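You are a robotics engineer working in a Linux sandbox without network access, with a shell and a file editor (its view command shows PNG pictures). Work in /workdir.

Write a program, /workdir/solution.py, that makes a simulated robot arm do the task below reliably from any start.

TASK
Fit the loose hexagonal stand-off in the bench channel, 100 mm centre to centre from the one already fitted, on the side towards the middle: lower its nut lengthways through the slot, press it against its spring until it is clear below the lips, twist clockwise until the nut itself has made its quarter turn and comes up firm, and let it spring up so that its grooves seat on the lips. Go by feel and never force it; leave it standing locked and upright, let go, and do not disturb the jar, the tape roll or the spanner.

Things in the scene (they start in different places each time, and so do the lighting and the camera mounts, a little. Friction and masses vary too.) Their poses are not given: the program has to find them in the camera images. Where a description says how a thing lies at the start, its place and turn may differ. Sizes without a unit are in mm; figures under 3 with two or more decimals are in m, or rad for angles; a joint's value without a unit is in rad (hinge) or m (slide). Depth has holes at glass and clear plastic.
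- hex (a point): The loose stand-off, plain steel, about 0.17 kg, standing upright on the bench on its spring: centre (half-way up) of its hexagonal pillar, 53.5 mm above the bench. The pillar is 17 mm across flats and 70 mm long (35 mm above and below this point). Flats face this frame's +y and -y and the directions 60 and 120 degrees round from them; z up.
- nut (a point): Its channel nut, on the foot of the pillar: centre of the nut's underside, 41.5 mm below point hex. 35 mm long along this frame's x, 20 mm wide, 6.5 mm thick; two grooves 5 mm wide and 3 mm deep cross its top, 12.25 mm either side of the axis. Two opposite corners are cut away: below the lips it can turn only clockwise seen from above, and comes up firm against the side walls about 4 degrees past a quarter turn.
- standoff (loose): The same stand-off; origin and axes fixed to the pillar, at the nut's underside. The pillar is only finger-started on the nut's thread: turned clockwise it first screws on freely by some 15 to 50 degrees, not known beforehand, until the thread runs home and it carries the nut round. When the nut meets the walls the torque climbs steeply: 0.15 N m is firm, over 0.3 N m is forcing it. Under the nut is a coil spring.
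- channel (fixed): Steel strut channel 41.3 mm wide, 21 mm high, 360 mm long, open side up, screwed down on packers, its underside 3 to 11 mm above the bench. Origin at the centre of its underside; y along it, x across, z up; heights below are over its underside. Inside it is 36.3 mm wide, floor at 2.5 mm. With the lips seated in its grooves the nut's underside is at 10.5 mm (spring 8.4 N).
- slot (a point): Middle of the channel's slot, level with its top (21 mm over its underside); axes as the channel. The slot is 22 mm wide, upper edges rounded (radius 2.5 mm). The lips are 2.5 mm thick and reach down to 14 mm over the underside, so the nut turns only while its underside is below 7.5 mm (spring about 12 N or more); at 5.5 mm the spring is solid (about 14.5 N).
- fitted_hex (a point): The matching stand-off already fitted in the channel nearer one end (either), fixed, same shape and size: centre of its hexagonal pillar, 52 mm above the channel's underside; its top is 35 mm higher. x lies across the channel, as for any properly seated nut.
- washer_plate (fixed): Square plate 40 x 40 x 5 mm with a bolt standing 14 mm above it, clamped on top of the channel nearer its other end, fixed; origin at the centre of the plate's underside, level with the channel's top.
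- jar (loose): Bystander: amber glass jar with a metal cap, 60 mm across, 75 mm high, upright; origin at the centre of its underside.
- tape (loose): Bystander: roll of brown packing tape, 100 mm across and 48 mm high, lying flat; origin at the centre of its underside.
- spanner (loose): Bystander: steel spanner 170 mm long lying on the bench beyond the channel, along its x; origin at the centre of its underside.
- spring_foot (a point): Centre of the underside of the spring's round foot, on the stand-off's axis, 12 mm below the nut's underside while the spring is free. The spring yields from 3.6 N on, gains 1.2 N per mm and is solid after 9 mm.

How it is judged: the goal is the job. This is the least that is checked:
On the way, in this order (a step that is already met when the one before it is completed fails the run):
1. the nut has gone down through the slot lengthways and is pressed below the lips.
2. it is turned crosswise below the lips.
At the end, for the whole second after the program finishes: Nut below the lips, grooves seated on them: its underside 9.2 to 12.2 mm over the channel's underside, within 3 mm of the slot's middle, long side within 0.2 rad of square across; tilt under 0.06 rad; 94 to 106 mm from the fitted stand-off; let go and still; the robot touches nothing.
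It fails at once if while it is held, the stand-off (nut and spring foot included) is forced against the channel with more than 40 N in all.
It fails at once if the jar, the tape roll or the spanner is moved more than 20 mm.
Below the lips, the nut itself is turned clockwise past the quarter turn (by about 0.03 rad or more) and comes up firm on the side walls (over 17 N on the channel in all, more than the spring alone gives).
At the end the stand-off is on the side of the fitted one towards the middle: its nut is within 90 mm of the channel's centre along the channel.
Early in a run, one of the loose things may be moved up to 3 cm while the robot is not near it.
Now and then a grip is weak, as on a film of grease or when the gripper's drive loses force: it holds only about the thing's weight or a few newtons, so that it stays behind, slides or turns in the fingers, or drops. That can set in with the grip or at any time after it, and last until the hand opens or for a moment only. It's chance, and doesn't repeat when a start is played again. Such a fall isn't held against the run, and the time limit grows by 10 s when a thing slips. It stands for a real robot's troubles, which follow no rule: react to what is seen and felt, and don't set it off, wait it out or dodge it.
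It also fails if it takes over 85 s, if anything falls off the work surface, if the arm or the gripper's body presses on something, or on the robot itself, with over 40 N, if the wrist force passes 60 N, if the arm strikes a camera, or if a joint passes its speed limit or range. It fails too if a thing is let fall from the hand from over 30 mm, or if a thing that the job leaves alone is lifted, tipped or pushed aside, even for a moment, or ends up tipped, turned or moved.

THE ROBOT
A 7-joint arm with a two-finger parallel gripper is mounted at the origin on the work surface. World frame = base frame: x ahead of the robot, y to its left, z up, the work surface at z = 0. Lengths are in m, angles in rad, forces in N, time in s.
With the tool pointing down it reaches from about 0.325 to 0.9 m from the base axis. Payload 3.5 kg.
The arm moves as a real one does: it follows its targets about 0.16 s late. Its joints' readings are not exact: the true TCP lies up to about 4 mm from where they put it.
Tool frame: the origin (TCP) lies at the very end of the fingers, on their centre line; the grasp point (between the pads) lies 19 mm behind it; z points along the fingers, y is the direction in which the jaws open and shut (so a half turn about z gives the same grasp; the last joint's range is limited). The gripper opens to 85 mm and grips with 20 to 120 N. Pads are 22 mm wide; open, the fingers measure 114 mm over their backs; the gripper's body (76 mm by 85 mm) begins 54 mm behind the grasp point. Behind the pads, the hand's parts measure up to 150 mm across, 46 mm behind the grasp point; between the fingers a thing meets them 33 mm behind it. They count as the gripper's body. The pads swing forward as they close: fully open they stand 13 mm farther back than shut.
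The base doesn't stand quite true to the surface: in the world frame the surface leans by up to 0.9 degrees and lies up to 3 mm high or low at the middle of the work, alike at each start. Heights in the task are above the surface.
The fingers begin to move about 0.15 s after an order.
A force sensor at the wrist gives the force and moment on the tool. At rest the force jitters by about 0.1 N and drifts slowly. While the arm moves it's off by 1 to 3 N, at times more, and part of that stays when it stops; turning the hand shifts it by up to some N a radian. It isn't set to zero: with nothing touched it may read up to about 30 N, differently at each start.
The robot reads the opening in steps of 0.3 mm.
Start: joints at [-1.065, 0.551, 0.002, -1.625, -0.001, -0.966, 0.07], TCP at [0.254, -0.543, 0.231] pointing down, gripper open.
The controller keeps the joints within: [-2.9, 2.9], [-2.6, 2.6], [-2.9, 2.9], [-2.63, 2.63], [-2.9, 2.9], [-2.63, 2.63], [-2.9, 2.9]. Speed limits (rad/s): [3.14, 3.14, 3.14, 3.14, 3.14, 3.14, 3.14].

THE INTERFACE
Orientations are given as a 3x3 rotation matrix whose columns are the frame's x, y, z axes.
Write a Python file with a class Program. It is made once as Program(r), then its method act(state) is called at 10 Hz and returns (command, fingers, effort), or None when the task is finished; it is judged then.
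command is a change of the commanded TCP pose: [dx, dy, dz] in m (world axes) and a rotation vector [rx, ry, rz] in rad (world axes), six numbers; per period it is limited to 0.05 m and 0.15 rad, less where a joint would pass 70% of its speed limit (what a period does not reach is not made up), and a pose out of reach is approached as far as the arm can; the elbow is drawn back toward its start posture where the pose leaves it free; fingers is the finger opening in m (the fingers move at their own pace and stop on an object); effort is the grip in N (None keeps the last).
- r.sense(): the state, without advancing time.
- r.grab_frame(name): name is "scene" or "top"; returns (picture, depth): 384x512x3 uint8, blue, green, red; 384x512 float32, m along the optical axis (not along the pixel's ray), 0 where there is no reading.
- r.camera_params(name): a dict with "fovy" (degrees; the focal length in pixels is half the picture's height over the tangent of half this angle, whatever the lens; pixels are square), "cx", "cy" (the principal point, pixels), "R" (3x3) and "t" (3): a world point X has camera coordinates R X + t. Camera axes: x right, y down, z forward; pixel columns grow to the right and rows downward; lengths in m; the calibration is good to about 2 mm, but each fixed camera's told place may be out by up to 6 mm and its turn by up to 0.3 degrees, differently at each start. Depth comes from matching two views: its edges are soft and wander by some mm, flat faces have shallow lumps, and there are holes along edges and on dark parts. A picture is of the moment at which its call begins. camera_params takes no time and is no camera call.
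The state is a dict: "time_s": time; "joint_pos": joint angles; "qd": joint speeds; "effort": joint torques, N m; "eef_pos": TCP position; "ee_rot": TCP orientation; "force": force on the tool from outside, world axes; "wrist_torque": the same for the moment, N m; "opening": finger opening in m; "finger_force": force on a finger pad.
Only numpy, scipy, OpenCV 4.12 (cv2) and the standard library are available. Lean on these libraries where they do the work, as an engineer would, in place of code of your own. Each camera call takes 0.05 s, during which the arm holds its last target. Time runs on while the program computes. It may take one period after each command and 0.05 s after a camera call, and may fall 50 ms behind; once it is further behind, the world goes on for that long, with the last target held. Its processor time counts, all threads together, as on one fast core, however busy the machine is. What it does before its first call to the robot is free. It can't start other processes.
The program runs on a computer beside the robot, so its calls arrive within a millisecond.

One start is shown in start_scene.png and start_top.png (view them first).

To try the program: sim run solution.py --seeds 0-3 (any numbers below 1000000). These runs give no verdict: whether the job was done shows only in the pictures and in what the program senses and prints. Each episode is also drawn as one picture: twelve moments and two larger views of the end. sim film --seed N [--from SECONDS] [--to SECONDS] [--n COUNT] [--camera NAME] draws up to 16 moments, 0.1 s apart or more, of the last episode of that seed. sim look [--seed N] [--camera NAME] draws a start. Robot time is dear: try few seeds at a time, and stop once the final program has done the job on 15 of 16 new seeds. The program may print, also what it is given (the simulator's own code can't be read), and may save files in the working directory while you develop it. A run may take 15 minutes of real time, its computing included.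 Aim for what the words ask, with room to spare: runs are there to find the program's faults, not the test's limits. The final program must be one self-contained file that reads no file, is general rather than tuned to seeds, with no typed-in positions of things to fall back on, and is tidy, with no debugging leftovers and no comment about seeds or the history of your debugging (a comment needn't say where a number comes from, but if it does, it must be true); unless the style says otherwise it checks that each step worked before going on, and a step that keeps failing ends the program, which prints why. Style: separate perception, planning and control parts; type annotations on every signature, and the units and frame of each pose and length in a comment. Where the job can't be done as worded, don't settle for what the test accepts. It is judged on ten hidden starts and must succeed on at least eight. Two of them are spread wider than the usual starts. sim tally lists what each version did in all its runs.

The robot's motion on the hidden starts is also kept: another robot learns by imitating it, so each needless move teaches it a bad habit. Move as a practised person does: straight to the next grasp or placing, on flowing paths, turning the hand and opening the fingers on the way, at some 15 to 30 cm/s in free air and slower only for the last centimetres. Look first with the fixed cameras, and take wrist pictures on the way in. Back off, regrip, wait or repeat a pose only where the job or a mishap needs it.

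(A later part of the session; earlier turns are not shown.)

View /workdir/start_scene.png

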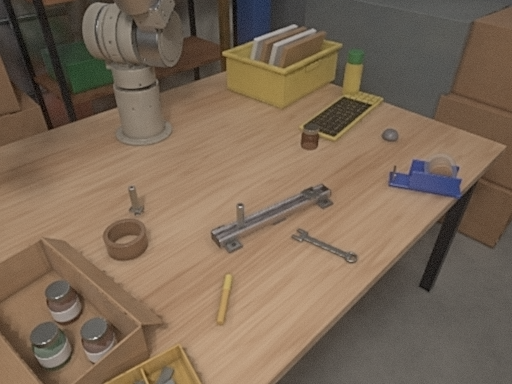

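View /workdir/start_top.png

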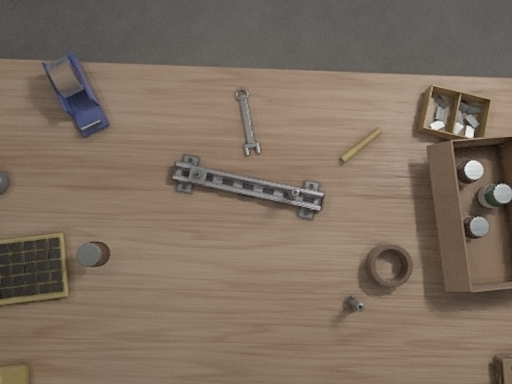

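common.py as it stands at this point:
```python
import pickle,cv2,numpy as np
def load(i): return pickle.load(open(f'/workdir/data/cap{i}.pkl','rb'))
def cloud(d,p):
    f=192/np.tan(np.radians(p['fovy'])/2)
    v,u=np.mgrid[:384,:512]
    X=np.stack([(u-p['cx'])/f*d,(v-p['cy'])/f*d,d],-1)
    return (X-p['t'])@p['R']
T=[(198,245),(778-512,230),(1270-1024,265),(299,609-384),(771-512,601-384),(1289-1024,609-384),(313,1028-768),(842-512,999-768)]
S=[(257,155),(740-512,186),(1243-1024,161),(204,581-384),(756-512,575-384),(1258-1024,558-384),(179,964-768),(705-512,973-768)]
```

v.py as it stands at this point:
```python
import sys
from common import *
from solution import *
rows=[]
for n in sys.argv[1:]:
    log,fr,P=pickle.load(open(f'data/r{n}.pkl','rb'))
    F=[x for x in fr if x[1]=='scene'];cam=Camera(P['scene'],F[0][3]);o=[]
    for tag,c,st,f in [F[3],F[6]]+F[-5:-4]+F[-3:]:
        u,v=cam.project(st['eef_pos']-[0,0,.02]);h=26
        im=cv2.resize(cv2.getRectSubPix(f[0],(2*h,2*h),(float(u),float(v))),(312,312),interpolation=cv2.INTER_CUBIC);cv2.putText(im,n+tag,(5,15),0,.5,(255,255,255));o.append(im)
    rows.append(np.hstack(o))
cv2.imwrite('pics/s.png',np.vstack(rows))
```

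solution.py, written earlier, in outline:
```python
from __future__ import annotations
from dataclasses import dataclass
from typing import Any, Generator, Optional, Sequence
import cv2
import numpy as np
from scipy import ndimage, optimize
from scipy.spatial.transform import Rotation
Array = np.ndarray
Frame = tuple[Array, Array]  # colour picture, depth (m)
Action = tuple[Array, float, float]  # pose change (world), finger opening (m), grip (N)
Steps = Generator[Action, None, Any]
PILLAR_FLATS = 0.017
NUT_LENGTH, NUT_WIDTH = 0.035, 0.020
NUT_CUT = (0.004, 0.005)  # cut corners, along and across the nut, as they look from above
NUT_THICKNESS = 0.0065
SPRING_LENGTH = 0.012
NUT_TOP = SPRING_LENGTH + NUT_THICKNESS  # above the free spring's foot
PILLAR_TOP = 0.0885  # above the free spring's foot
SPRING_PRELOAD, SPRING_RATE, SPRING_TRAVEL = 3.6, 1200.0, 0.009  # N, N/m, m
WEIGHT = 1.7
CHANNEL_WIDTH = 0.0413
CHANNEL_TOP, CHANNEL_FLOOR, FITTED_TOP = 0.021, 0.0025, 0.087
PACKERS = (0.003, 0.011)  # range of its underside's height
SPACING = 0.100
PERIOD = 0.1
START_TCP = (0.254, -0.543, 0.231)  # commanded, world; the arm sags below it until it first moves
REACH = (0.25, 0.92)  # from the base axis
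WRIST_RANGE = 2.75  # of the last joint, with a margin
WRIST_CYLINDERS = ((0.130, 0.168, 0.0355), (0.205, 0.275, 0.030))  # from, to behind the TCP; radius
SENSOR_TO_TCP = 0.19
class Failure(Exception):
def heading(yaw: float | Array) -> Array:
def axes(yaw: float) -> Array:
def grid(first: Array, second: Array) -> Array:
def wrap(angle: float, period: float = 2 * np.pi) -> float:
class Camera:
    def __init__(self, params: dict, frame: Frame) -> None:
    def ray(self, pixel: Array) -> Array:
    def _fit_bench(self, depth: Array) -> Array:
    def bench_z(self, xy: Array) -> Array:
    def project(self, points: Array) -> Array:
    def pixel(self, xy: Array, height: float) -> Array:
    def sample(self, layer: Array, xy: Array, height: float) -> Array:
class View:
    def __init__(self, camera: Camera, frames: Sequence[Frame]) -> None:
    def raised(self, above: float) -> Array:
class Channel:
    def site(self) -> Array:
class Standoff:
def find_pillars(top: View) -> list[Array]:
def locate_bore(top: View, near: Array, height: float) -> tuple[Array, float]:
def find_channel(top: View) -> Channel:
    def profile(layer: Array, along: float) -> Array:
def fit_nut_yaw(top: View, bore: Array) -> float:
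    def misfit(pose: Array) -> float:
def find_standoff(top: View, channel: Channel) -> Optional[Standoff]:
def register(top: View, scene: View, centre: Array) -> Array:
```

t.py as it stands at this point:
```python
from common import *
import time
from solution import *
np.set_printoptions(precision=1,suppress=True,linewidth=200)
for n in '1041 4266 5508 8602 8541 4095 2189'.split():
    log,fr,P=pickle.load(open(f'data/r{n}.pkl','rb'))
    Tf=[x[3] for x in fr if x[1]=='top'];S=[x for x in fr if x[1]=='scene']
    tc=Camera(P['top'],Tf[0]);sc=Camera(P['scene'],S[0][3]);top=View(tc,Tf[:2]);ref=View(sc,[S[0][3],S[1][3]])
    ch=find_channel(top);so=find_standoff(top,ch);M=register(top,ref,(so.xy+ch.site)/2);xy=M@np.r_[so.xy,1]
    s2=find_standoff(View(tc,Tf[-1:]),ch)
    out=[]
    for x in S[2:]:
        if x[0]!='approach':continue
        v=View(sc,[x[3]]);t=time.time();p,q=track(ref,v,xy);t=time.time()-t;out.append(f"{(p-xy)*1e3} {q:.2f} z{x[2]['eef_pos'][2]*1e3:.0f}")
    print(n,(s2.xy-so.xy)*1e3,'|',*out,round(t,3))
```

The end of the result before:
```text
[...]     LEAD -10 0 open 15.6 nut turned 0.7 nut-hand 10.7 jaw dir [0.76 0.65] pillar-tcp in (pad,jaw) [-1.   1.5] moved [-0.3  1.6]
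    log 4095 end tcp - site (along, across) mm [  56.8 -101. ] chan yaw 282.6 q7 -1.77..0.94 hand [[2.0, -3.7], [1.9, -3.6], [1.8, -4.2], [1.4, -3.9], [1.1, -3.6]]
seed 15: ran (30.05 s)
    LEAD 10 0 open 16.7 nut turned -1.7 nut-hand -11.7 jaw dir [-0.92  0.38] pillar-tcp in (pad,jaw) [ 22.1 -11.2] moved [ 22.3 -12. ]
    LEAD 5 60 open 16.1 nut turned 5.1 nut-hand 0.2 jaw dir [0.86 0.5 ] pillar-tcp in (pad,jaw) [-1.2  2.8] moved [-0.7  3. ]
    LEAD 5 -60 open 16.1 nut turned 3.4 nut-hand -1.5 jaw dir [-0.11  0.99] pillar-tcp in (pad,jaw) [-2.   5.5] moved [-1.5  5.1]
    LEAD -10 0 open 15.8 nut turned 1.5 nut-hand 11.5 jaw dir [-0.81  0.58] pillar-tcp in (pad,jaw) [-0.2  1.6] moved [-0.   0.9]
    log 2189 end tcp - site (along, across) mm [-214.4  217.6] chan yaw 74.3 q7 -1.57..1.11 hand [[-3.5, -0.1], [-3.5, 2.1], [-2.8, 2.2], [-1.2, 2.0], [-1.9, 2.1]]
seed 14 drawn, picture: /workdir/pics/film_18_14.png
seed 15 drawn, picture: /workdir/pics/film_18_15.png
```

```bash
cd /workdir; cat > v.py <<'E'
from common import *
from solution import *
np.set_printoptions(precision=1,suppress=True,linewidth=200)
rows=[[],[],[],[]]
for i in range(8):
    D=load(i)
    tc=Camera(D['top_p'],D['top'][0]);sc=Camera(D['scene_p'],D['scene'][0])
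    top=View(tc,D['top']);scn=View(sc,D['scene'])
    ch=find_channel(top);so=find_standoff(top,ch);M=register(top,scn,(so.xy+ch.site)/2)
    for k,(xy,h) in enumerate(((so.xy,PILLAR_TOP),(ch.fitted,ch.underside+FITTED_TOP))):
        p=M@np.r_[xy,1]; P=np.r_[p,sc.bench_z(p)]
        lat=np.cross(P-sc.origin,[0,0,1.]);lat/=np.linalg.norm(lat)
        g=grid(np.arange(.11,-.01,-.0003),np.arange(-.03,.03,.00025))
        px=sc.project(P+g@np.array([[0,0,1],lat])).astype(np.float32)
        im=cv2.remap(scn.image,px,None,cv2.INTER_CUBIC).clip(0,255).astype(np.uint8)
        d=cv2.remap(scn.height.astype(np.float32),px,None,cv2.INTER_NEAREST);d=cv2.applyColorMap((d/.1*255).clip(0,255).astype(np.uint8),cv2.COLORMAP_TURBO)
        for a in(im,d):
            a[::6,120]=(0,255,0);a[int((.11-h)/.0003),::6]=(0,255,0)
        rows[2*k].append(im);rows[2*k+1].append(d)
cv2.imwrite('pics/o.png',np.vstack([np.hstack(r) for r in rows]))
E
python3 v.py
```

View /workdir/pics/o.png

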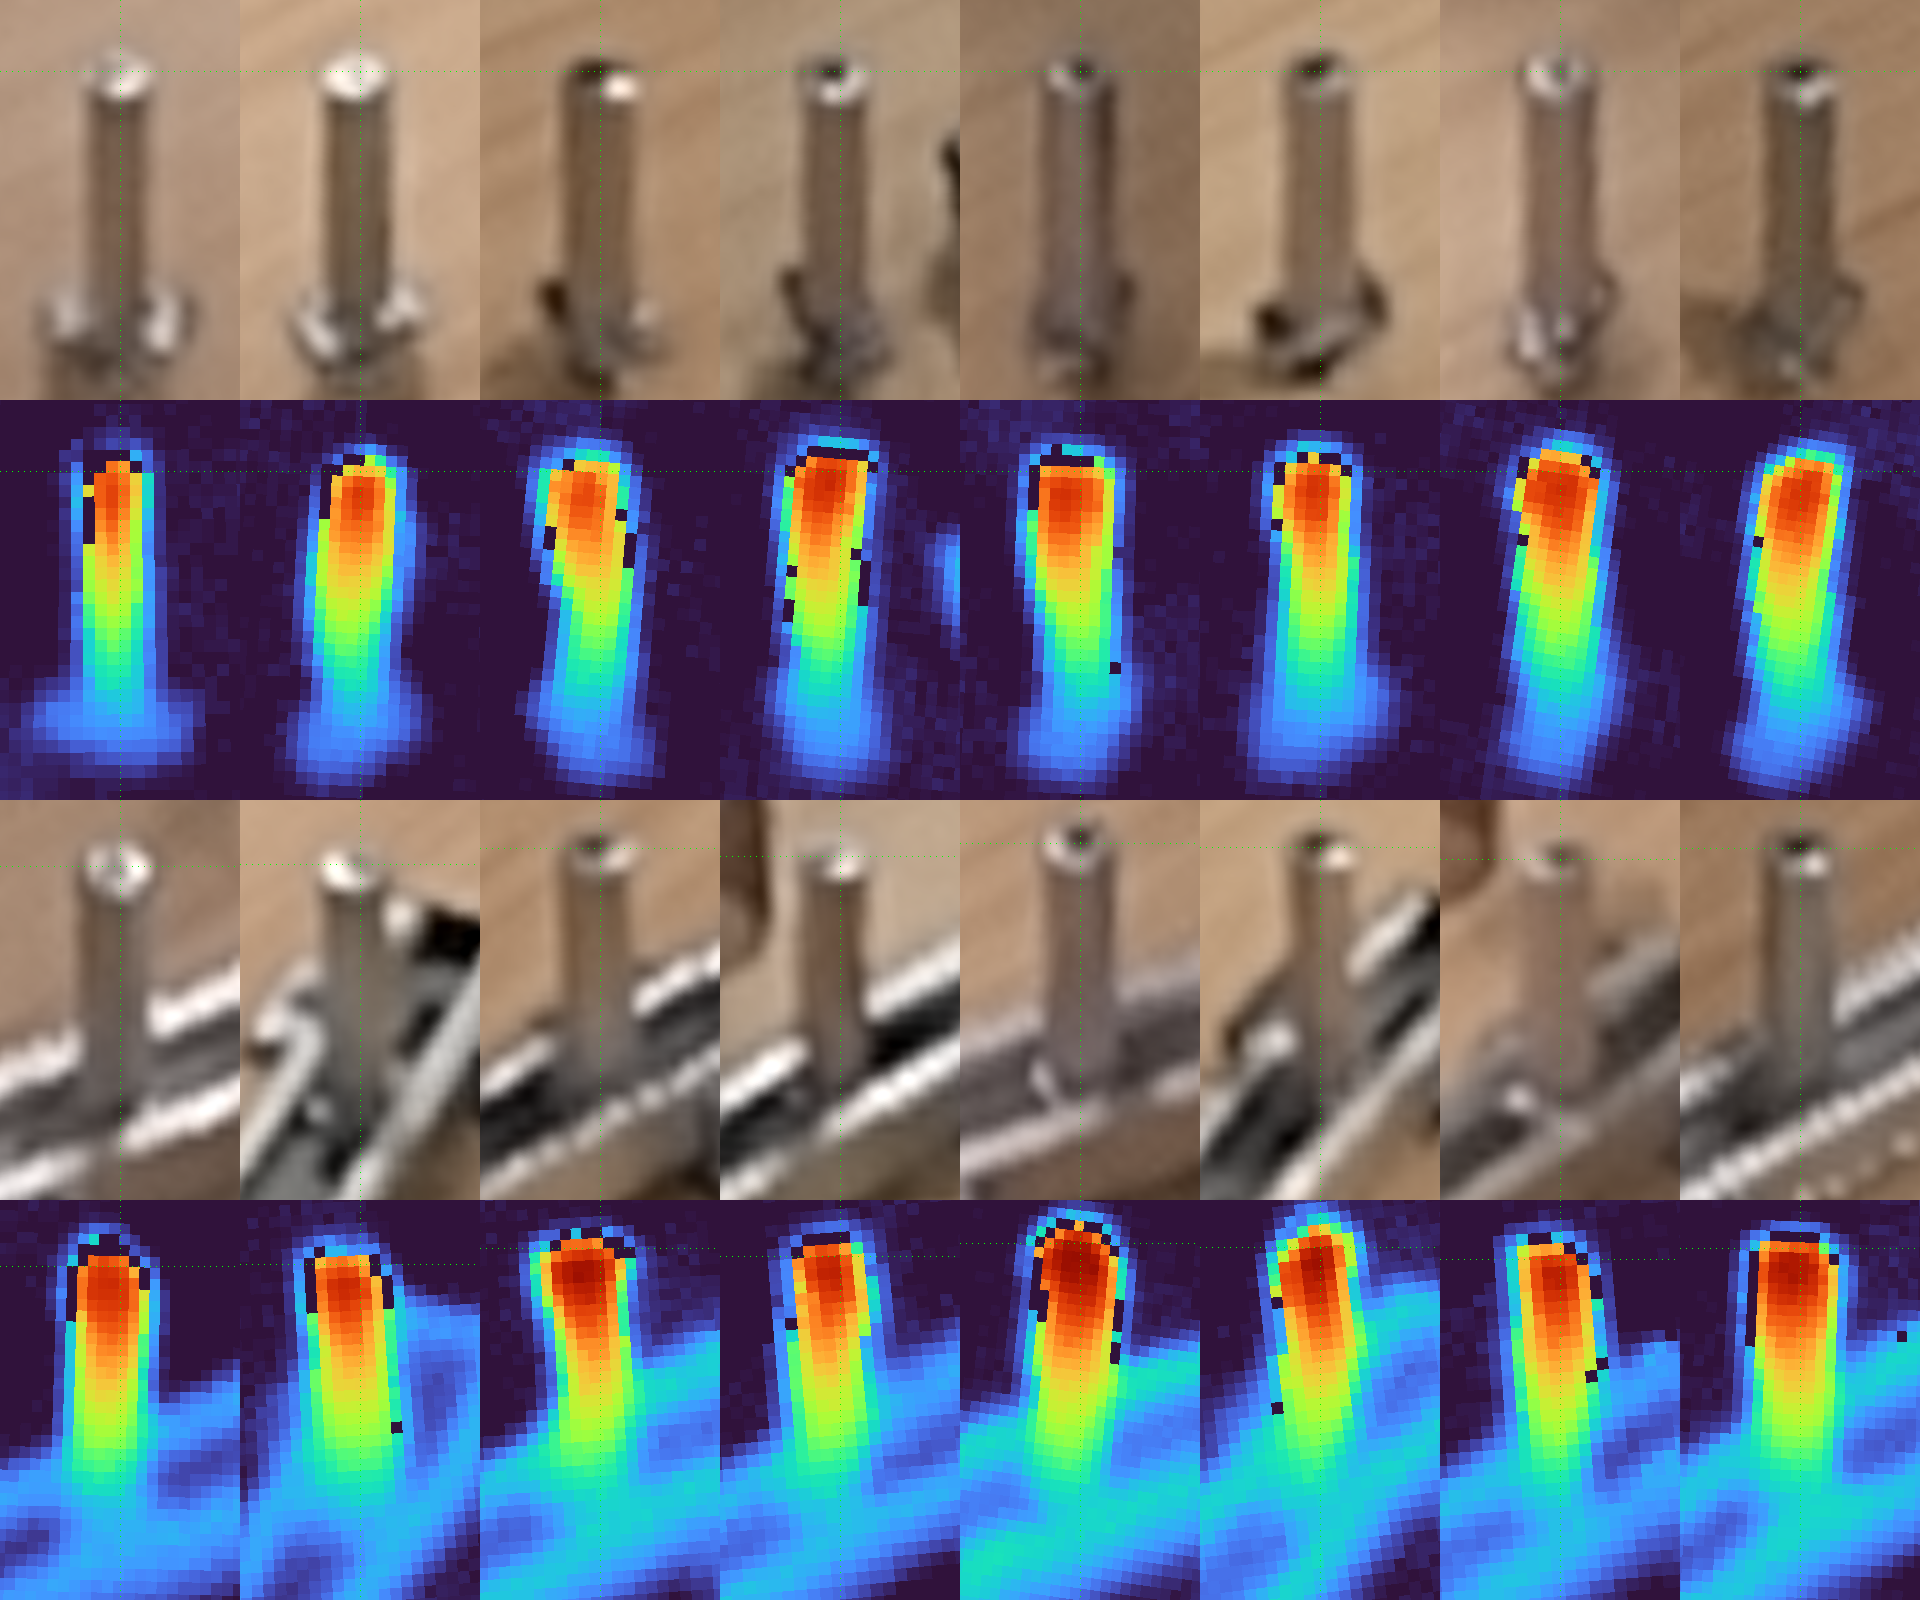

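```bash
cd /workdir; cat > v.py <<'E'
from common import *
from solution import *
np.set_printoptions(precision=1,suppress=True,linewidth=200)
rows=[]
for n in ('4095','2189'):
    log,fr,P=pickle.load(open(f'data/r{n}.pkl','rb'))
    S=[x for x in fr if x[1]=='scene'];sc=Camera(P['scene'],S[0][3]);o=[]
    S=[x for x in S if x[0]=='approach']
    for tag,c,st,f in S[3::5]+S[4::5]:
        V=View(sc,[f]);m=measure_hand(V,st['eef_pos'],st['ee_rot']);tcp=st['eef_pos']+np.r_[m,0]
        ax=st['ee_rot'][:,2]; lat=np.cross(ax,tcp-sc.origin);lat/=np.linalg.norm(lat)
        g=grid(np.arange(.3,-.06,-.0006),np.arange(-.072,.072,.0006))
        px=sc.project(tcp+g@np.array([-ax,lat])).astype(np.float32)
        im=cv2.remap(f[0],px,None,cv2.INTER_CUBIC); im=(255*(im/255)**.7).astype(np.uint8);im[::4,120]=(0,255,0);im[500,::4]=(0,255,0);o.append(im)
        B,A,F=((V.points[V.height>.1]-tcp)@np.array([-ax,lat,np.cross(ax,lat)]).T).T
        r=[]
        for z0 in np.arange(.12,.29,.02):
            on=(B>z0)&(B<z0+.02)&(abs(A)<.012)&(abs(F)<.06);r.append(np.median(F[on]) if on.sum()>5 else np.nan)
        print(n,m*1e3,lat[:2].round(2),np.array(r)*1e3)
    rows.append(np.hstack(o))
cv2.imwrite('pics/o.png',np.vstack(rows))
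E
python3 v.py
```

View /workdir/pics/o.png

```text
4095 [ 1.9 -3.7] [0.8 0.7] [29.9 35.3 32.9 24.7 27.4 29.7 28.8 29.5 25.5]
4095 [ 1.9 -4.3] [0.7 0.7] [31.7 35.3 34.4 23.8 27.  30.4 29.1 28.9 23.6]
4095 [ 1.9 -3.7] [0.8 0.7] [32.3 35.7 33.  24.4 27.7 29.8 28.  28.5 21.4]
4095 [ 1.4 -3.9] [0.8 0.7] [30.  34.8 32.5 23.8 27.4 29.7 29.  28.6 27.5]
4095 [ 1.8 -4.3] [0.8 0.7] [32.  35.6 32.4 23.2 26.1 30.3 29.4 28.  24.2]
4095 [ 1.5 -4. ] [0.8 0.7] [32.7 35.8 34.6 24.  25.7 30.6 27.9 27.3 22.3]
4095 [ 1.6 -4.1] [0.8 0.7] [32.3 35.9 33.3 25.3 26.5 30.  28.6 28.3 19.5]
4095 [ 1.1 -3.6] [0.8 0.7] [32.1 35.1 32.3 24.9 26.3 29.9 29.3 29.7 28. ]
2189 [-2.2  2.9] [0.7 0.7] [33.6 34.5 28.7 23.9 27.1 30.1 29.5 29.  17.3]
2189 [-1.5  2.3] [0.7 0.7] [33.1 34.5 29.5 25.1 28.7 29.4 29.6 28.3 23.9]
2189 [-1.9  2. ] [0.7 0.7] [31.5 34.  28.3 24.6 28.9 30.1 30.2 29.1 21.2]
2189 [-1.2  2. ] [0.7 0.7] [34.3 34.7 27.  21.4 28.8 29.9 29.5 28.6 20.6]
2189 [-2.5  3.3] [0.7 0.7] [34.1 33.9 28.7 24.8 29.2 30.1 30.  29.3 20.4]
2189 [-1.3  2.1] [0.7 0.7] [32.9 35.2 29.8 22.2 26.7 28.5 29.  29.5 24.2]
2189 [-1.6  1.7] [0.7 0.7] [32.2 36.  30.6 21.6 29.1 29.1 28.7 28.9 21.8]
2189 [-1.9  2.1] [0.7 0.7] [33.7 35.  29.6 24.8 28.6 30.2 29.  28.8 21.3]
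```

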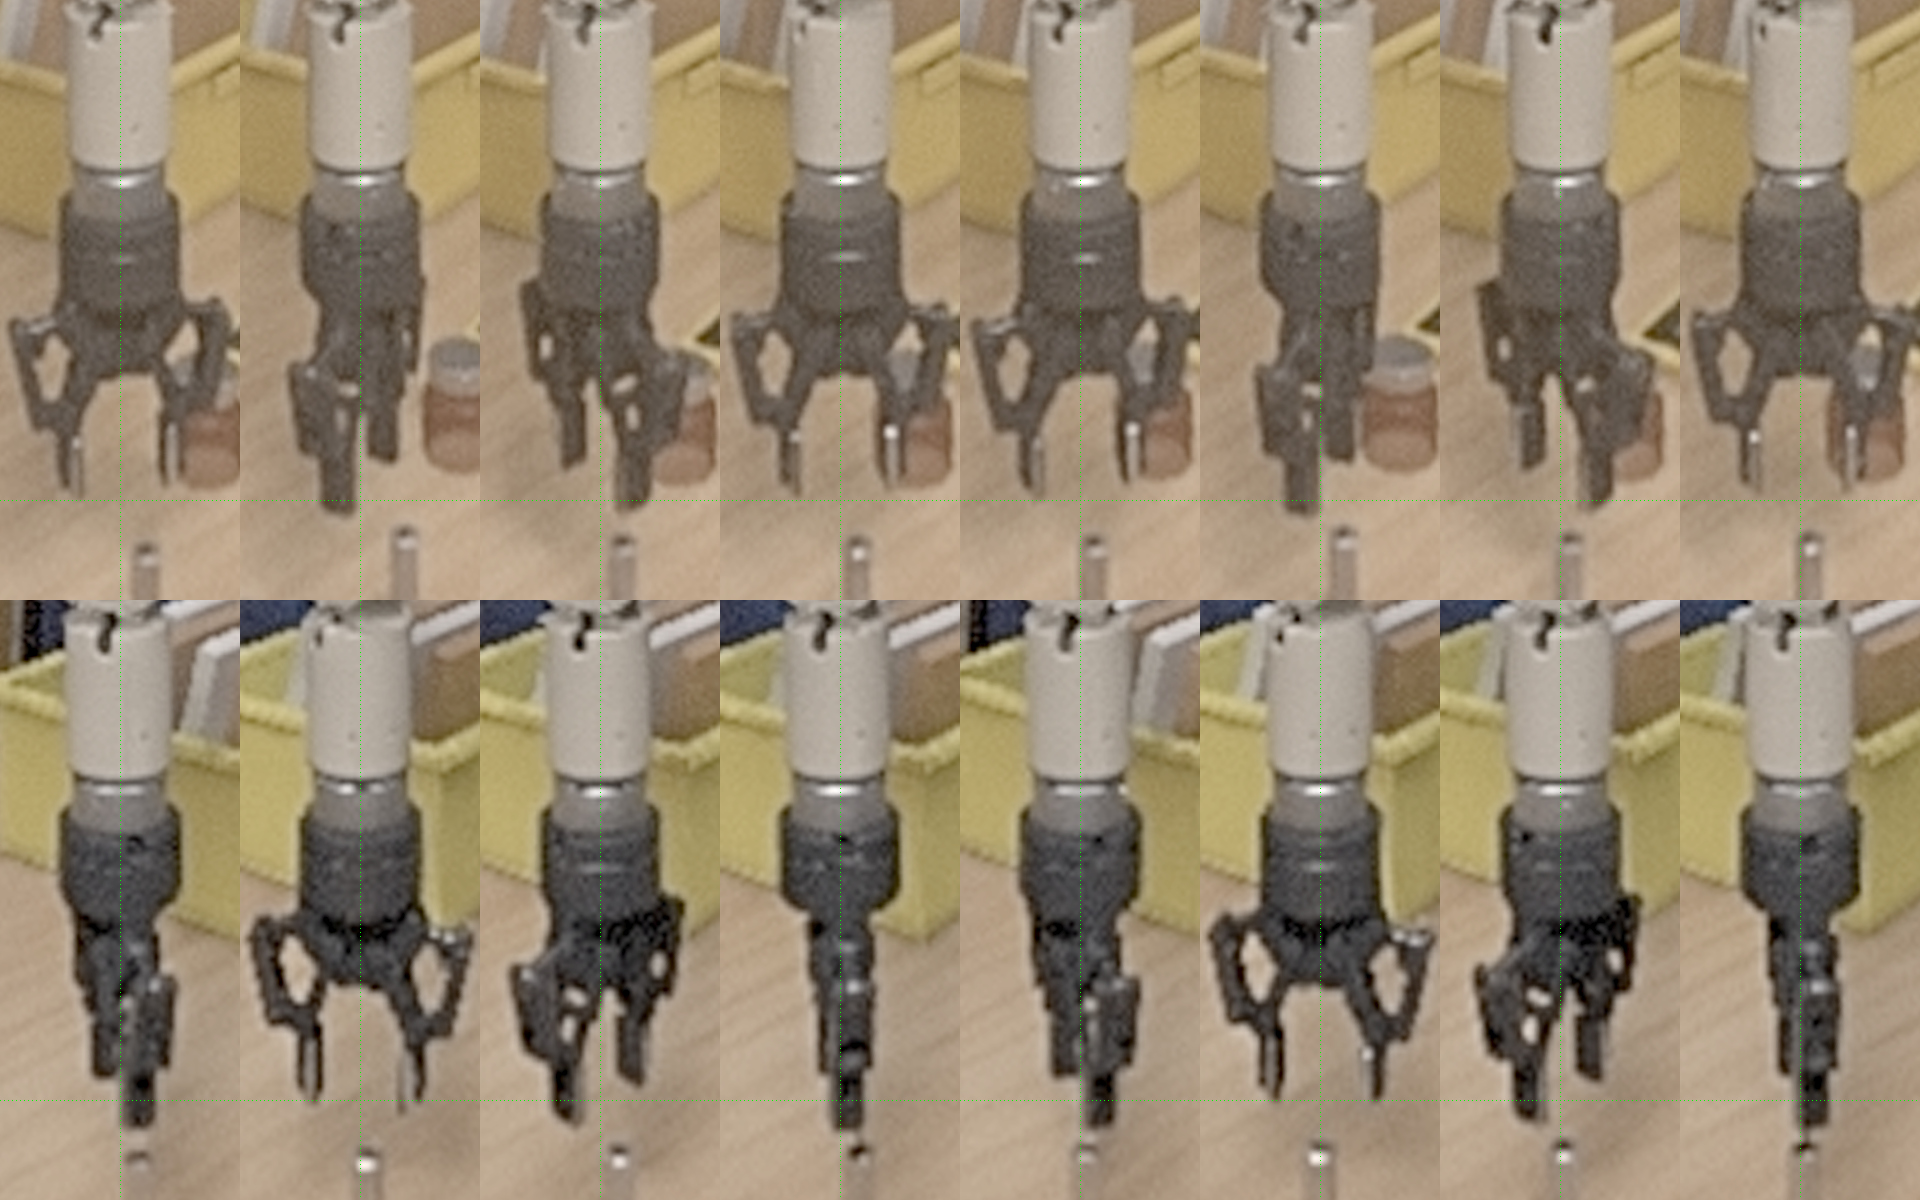

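```bash
cd /workdir; cat > plot.py <<'E'
import sys,pickle,cv2,numpy as np
o=[]
for n in sys.argv[1:]:
    log,fr,P=pickle.load(open(f'data/r{n}.pkl','rb'))
    L=[l for l in log if l['tag'] in('twist','seat','leave','confirm','release')]
    im=np.full((300,480,3),255,np.uint8)
    if L:
        y=np.unwrap([np.arctan2(l['ee_rot'][1,0],l['ee_rot'][0,0]) for l in L]);t=np.degrees(y[0]-y);T=np.array([l['wrist_torque'][2] for l in L]);T-=T.mean()
        F=np.array([l['force']-l['f0'] for l in L])
        for k in range(-4,5):cv2.line(im,(0,150+k*35),(480,150+k*35),(220,)*3)
        for k in range(6):cv2.line(im,(k*90,0),(k*90,300),(220,)*3)
        for v,c in((150-T*350,(0,0,0)),(290-F[:,2]*7,(255,0,0)),(255-F[:,0]*7,(0,0,255)),(255-F[:,1]*7,(0,160,0))):cv2.polylines(im,[np.c_[t*3,v].astype(np.int32)],False,c,1,cv2.LINE_AA)
    cv2.putText(im,n,(5,15),0,.5,(0,0,0));o.append(im)
while len(o)%4:o.append(o[0]*0)
cv2.imwrite('pics/p.png',np.vstack([np.hstack(o[i:i+4]) for i in range(0,len(o),4)]))
E
python3 plot.py 1041 4266 5508 8541
cat > t.py <<'E'
from common import *
from solution import *
np.set_printoptions(precision=1,suppress=True,linewidth=200)
for n in '1041 4266 5508 8602 8541'.split():
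    log,fr,P=pickle.load(open(f'data/r{n}.pkl','rb'))
    S=[x for x in fr if x[1]=='scene'];sc=Camera(P['scene'],S[0][3])
    zg=[l for l in log if l['tag']=='take'][-1]['eef_pos'];print(n,'hang (scene z)',(zg[2]-sc.bench_z(zg[:2]))*1e3)
    for tag,c,st,f in S:
        if tag!='carry':continue
        V=View(sc,[f]);m=measure_hand(V,st['eef_pos'],st['ee_rot']);tcp=st['eef_pos']+np.r_[m,0]
        q=V.points[V.valid]-tcp;r=np.hypot(q[:,0],q[:,1]);on=(r<.018)&(q[:,2]<-.005)&(V.height[V.valid]>.04)
        print('  z',round(tcp[2]*1e3),on.sum(),np.percentile(-q[on,2],[50,90,97,100])*1e3,np.histogram(-q[on,2],np.arange(.005,.08,.005))[0])
E
python3 t.py
```

View /workdir/pics/p.png

```text
1041 hang (scene z) 59.577791464518526
  z 113 104 [38.9 59.1 65.3 68.2] [ 6  4  9 11  5  8 10 15 14  9  3  6  4  0]
  z 112 94 [40.6 57.8 63.3 67.2] [ 4  5  6  4 10  7  9 14 10 13  3  6  3  0]
  z 109 89 [40.1 56.2 60.5 64.3] [ 6  4  6  7  7  4 10 15 13  7  5  5  0  0]
  z 105 83 [37.7 55.5 58.6 59.4] [ 4  8  4  5  6  7 12  6 13  9  9  0  0  0]
4266 hang (scene z) 54.96588897587676
  z 102 101 [34.1 47.6 56.2 61. ] [ 7  8  5  8 12 12 15 18  9  2  4  1  0  0]
  z 101 95 [34.8 49.3 54.8 61.4] [ 5  6  7 10  7 14 19 11  8  5  2  1  0  0]
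  z 99 106 [35.1 50.8 58.  59.4] [ 4  8  8  9 10 12 20 14  9  6  6  0  0  0]
  z 96 108 [36.6 50.5 53.8 56.1] [ 4  8  9  5  9 13 21 15 12 10  2  0  0  0]
5508 hang (scene z) 57.45592377729525
  z 99 94 [35.1 52.2 58.2 61.5] [ 5  8  6  9  6 11 15 14  7  8  2  3  0  0]
  z 100 98 [36.4 53.9 59.4 62. ] [ 4  4  5 11  9 14 14 12 11  5  7  2  0  0]
  z 98 99 [35.4 48.1 53.1 58.9] [ 7  5  7  9  9 10 17 16 10  8  1  0  0  0]
  z 95 93 [33.6 49.  52.6 57.2] [ 5  8  6 11  6 12 16 13 10  5  1  0  0  0]
8602 hang (scene z) 58.126183437832374
  z 93 56 [35.8 53.5 55.7 56.5] [5 2 5 5 2 7 7 7 8 5 3 0 0 0]
  z 92 47 [40.3 53.3 55.7 56.6] [ 3  5  3  2  2  4  4 10  4  7  3  0  0  0]
  z 90 47 [28.6 50.8 53.7 54.6] [5 6 2 7 4 1 6 6 4 6 0 0 0 0]
  z 88 44 [37.3 50.  52.1 52.9] [ 3  7  1  4  3  3  2 11  5  5  0  0  0  0]
8541 hang (scene z) 57.59296567974674
  z 103 77 [37.9 51.1 56.7 60.9] [ 3  6  3  6  7 11 10 13  7  6  4  1  0  0]
  z 102 84 [38.4 53.4 57.  58.6] [ 6  4  6  6  5  8 12 14  9  9  5  0  0  0]
  z 100 87 [33.4 47.9 53.3 55.7] [ 7  6  6  9  7 12 15 10  9  4  2  0  0  0]
  z 98 91 [36.  48.6 51.6 55.8] [ 6  5  8  5 10 10 17 15  9  5  1  0  0  0]
```

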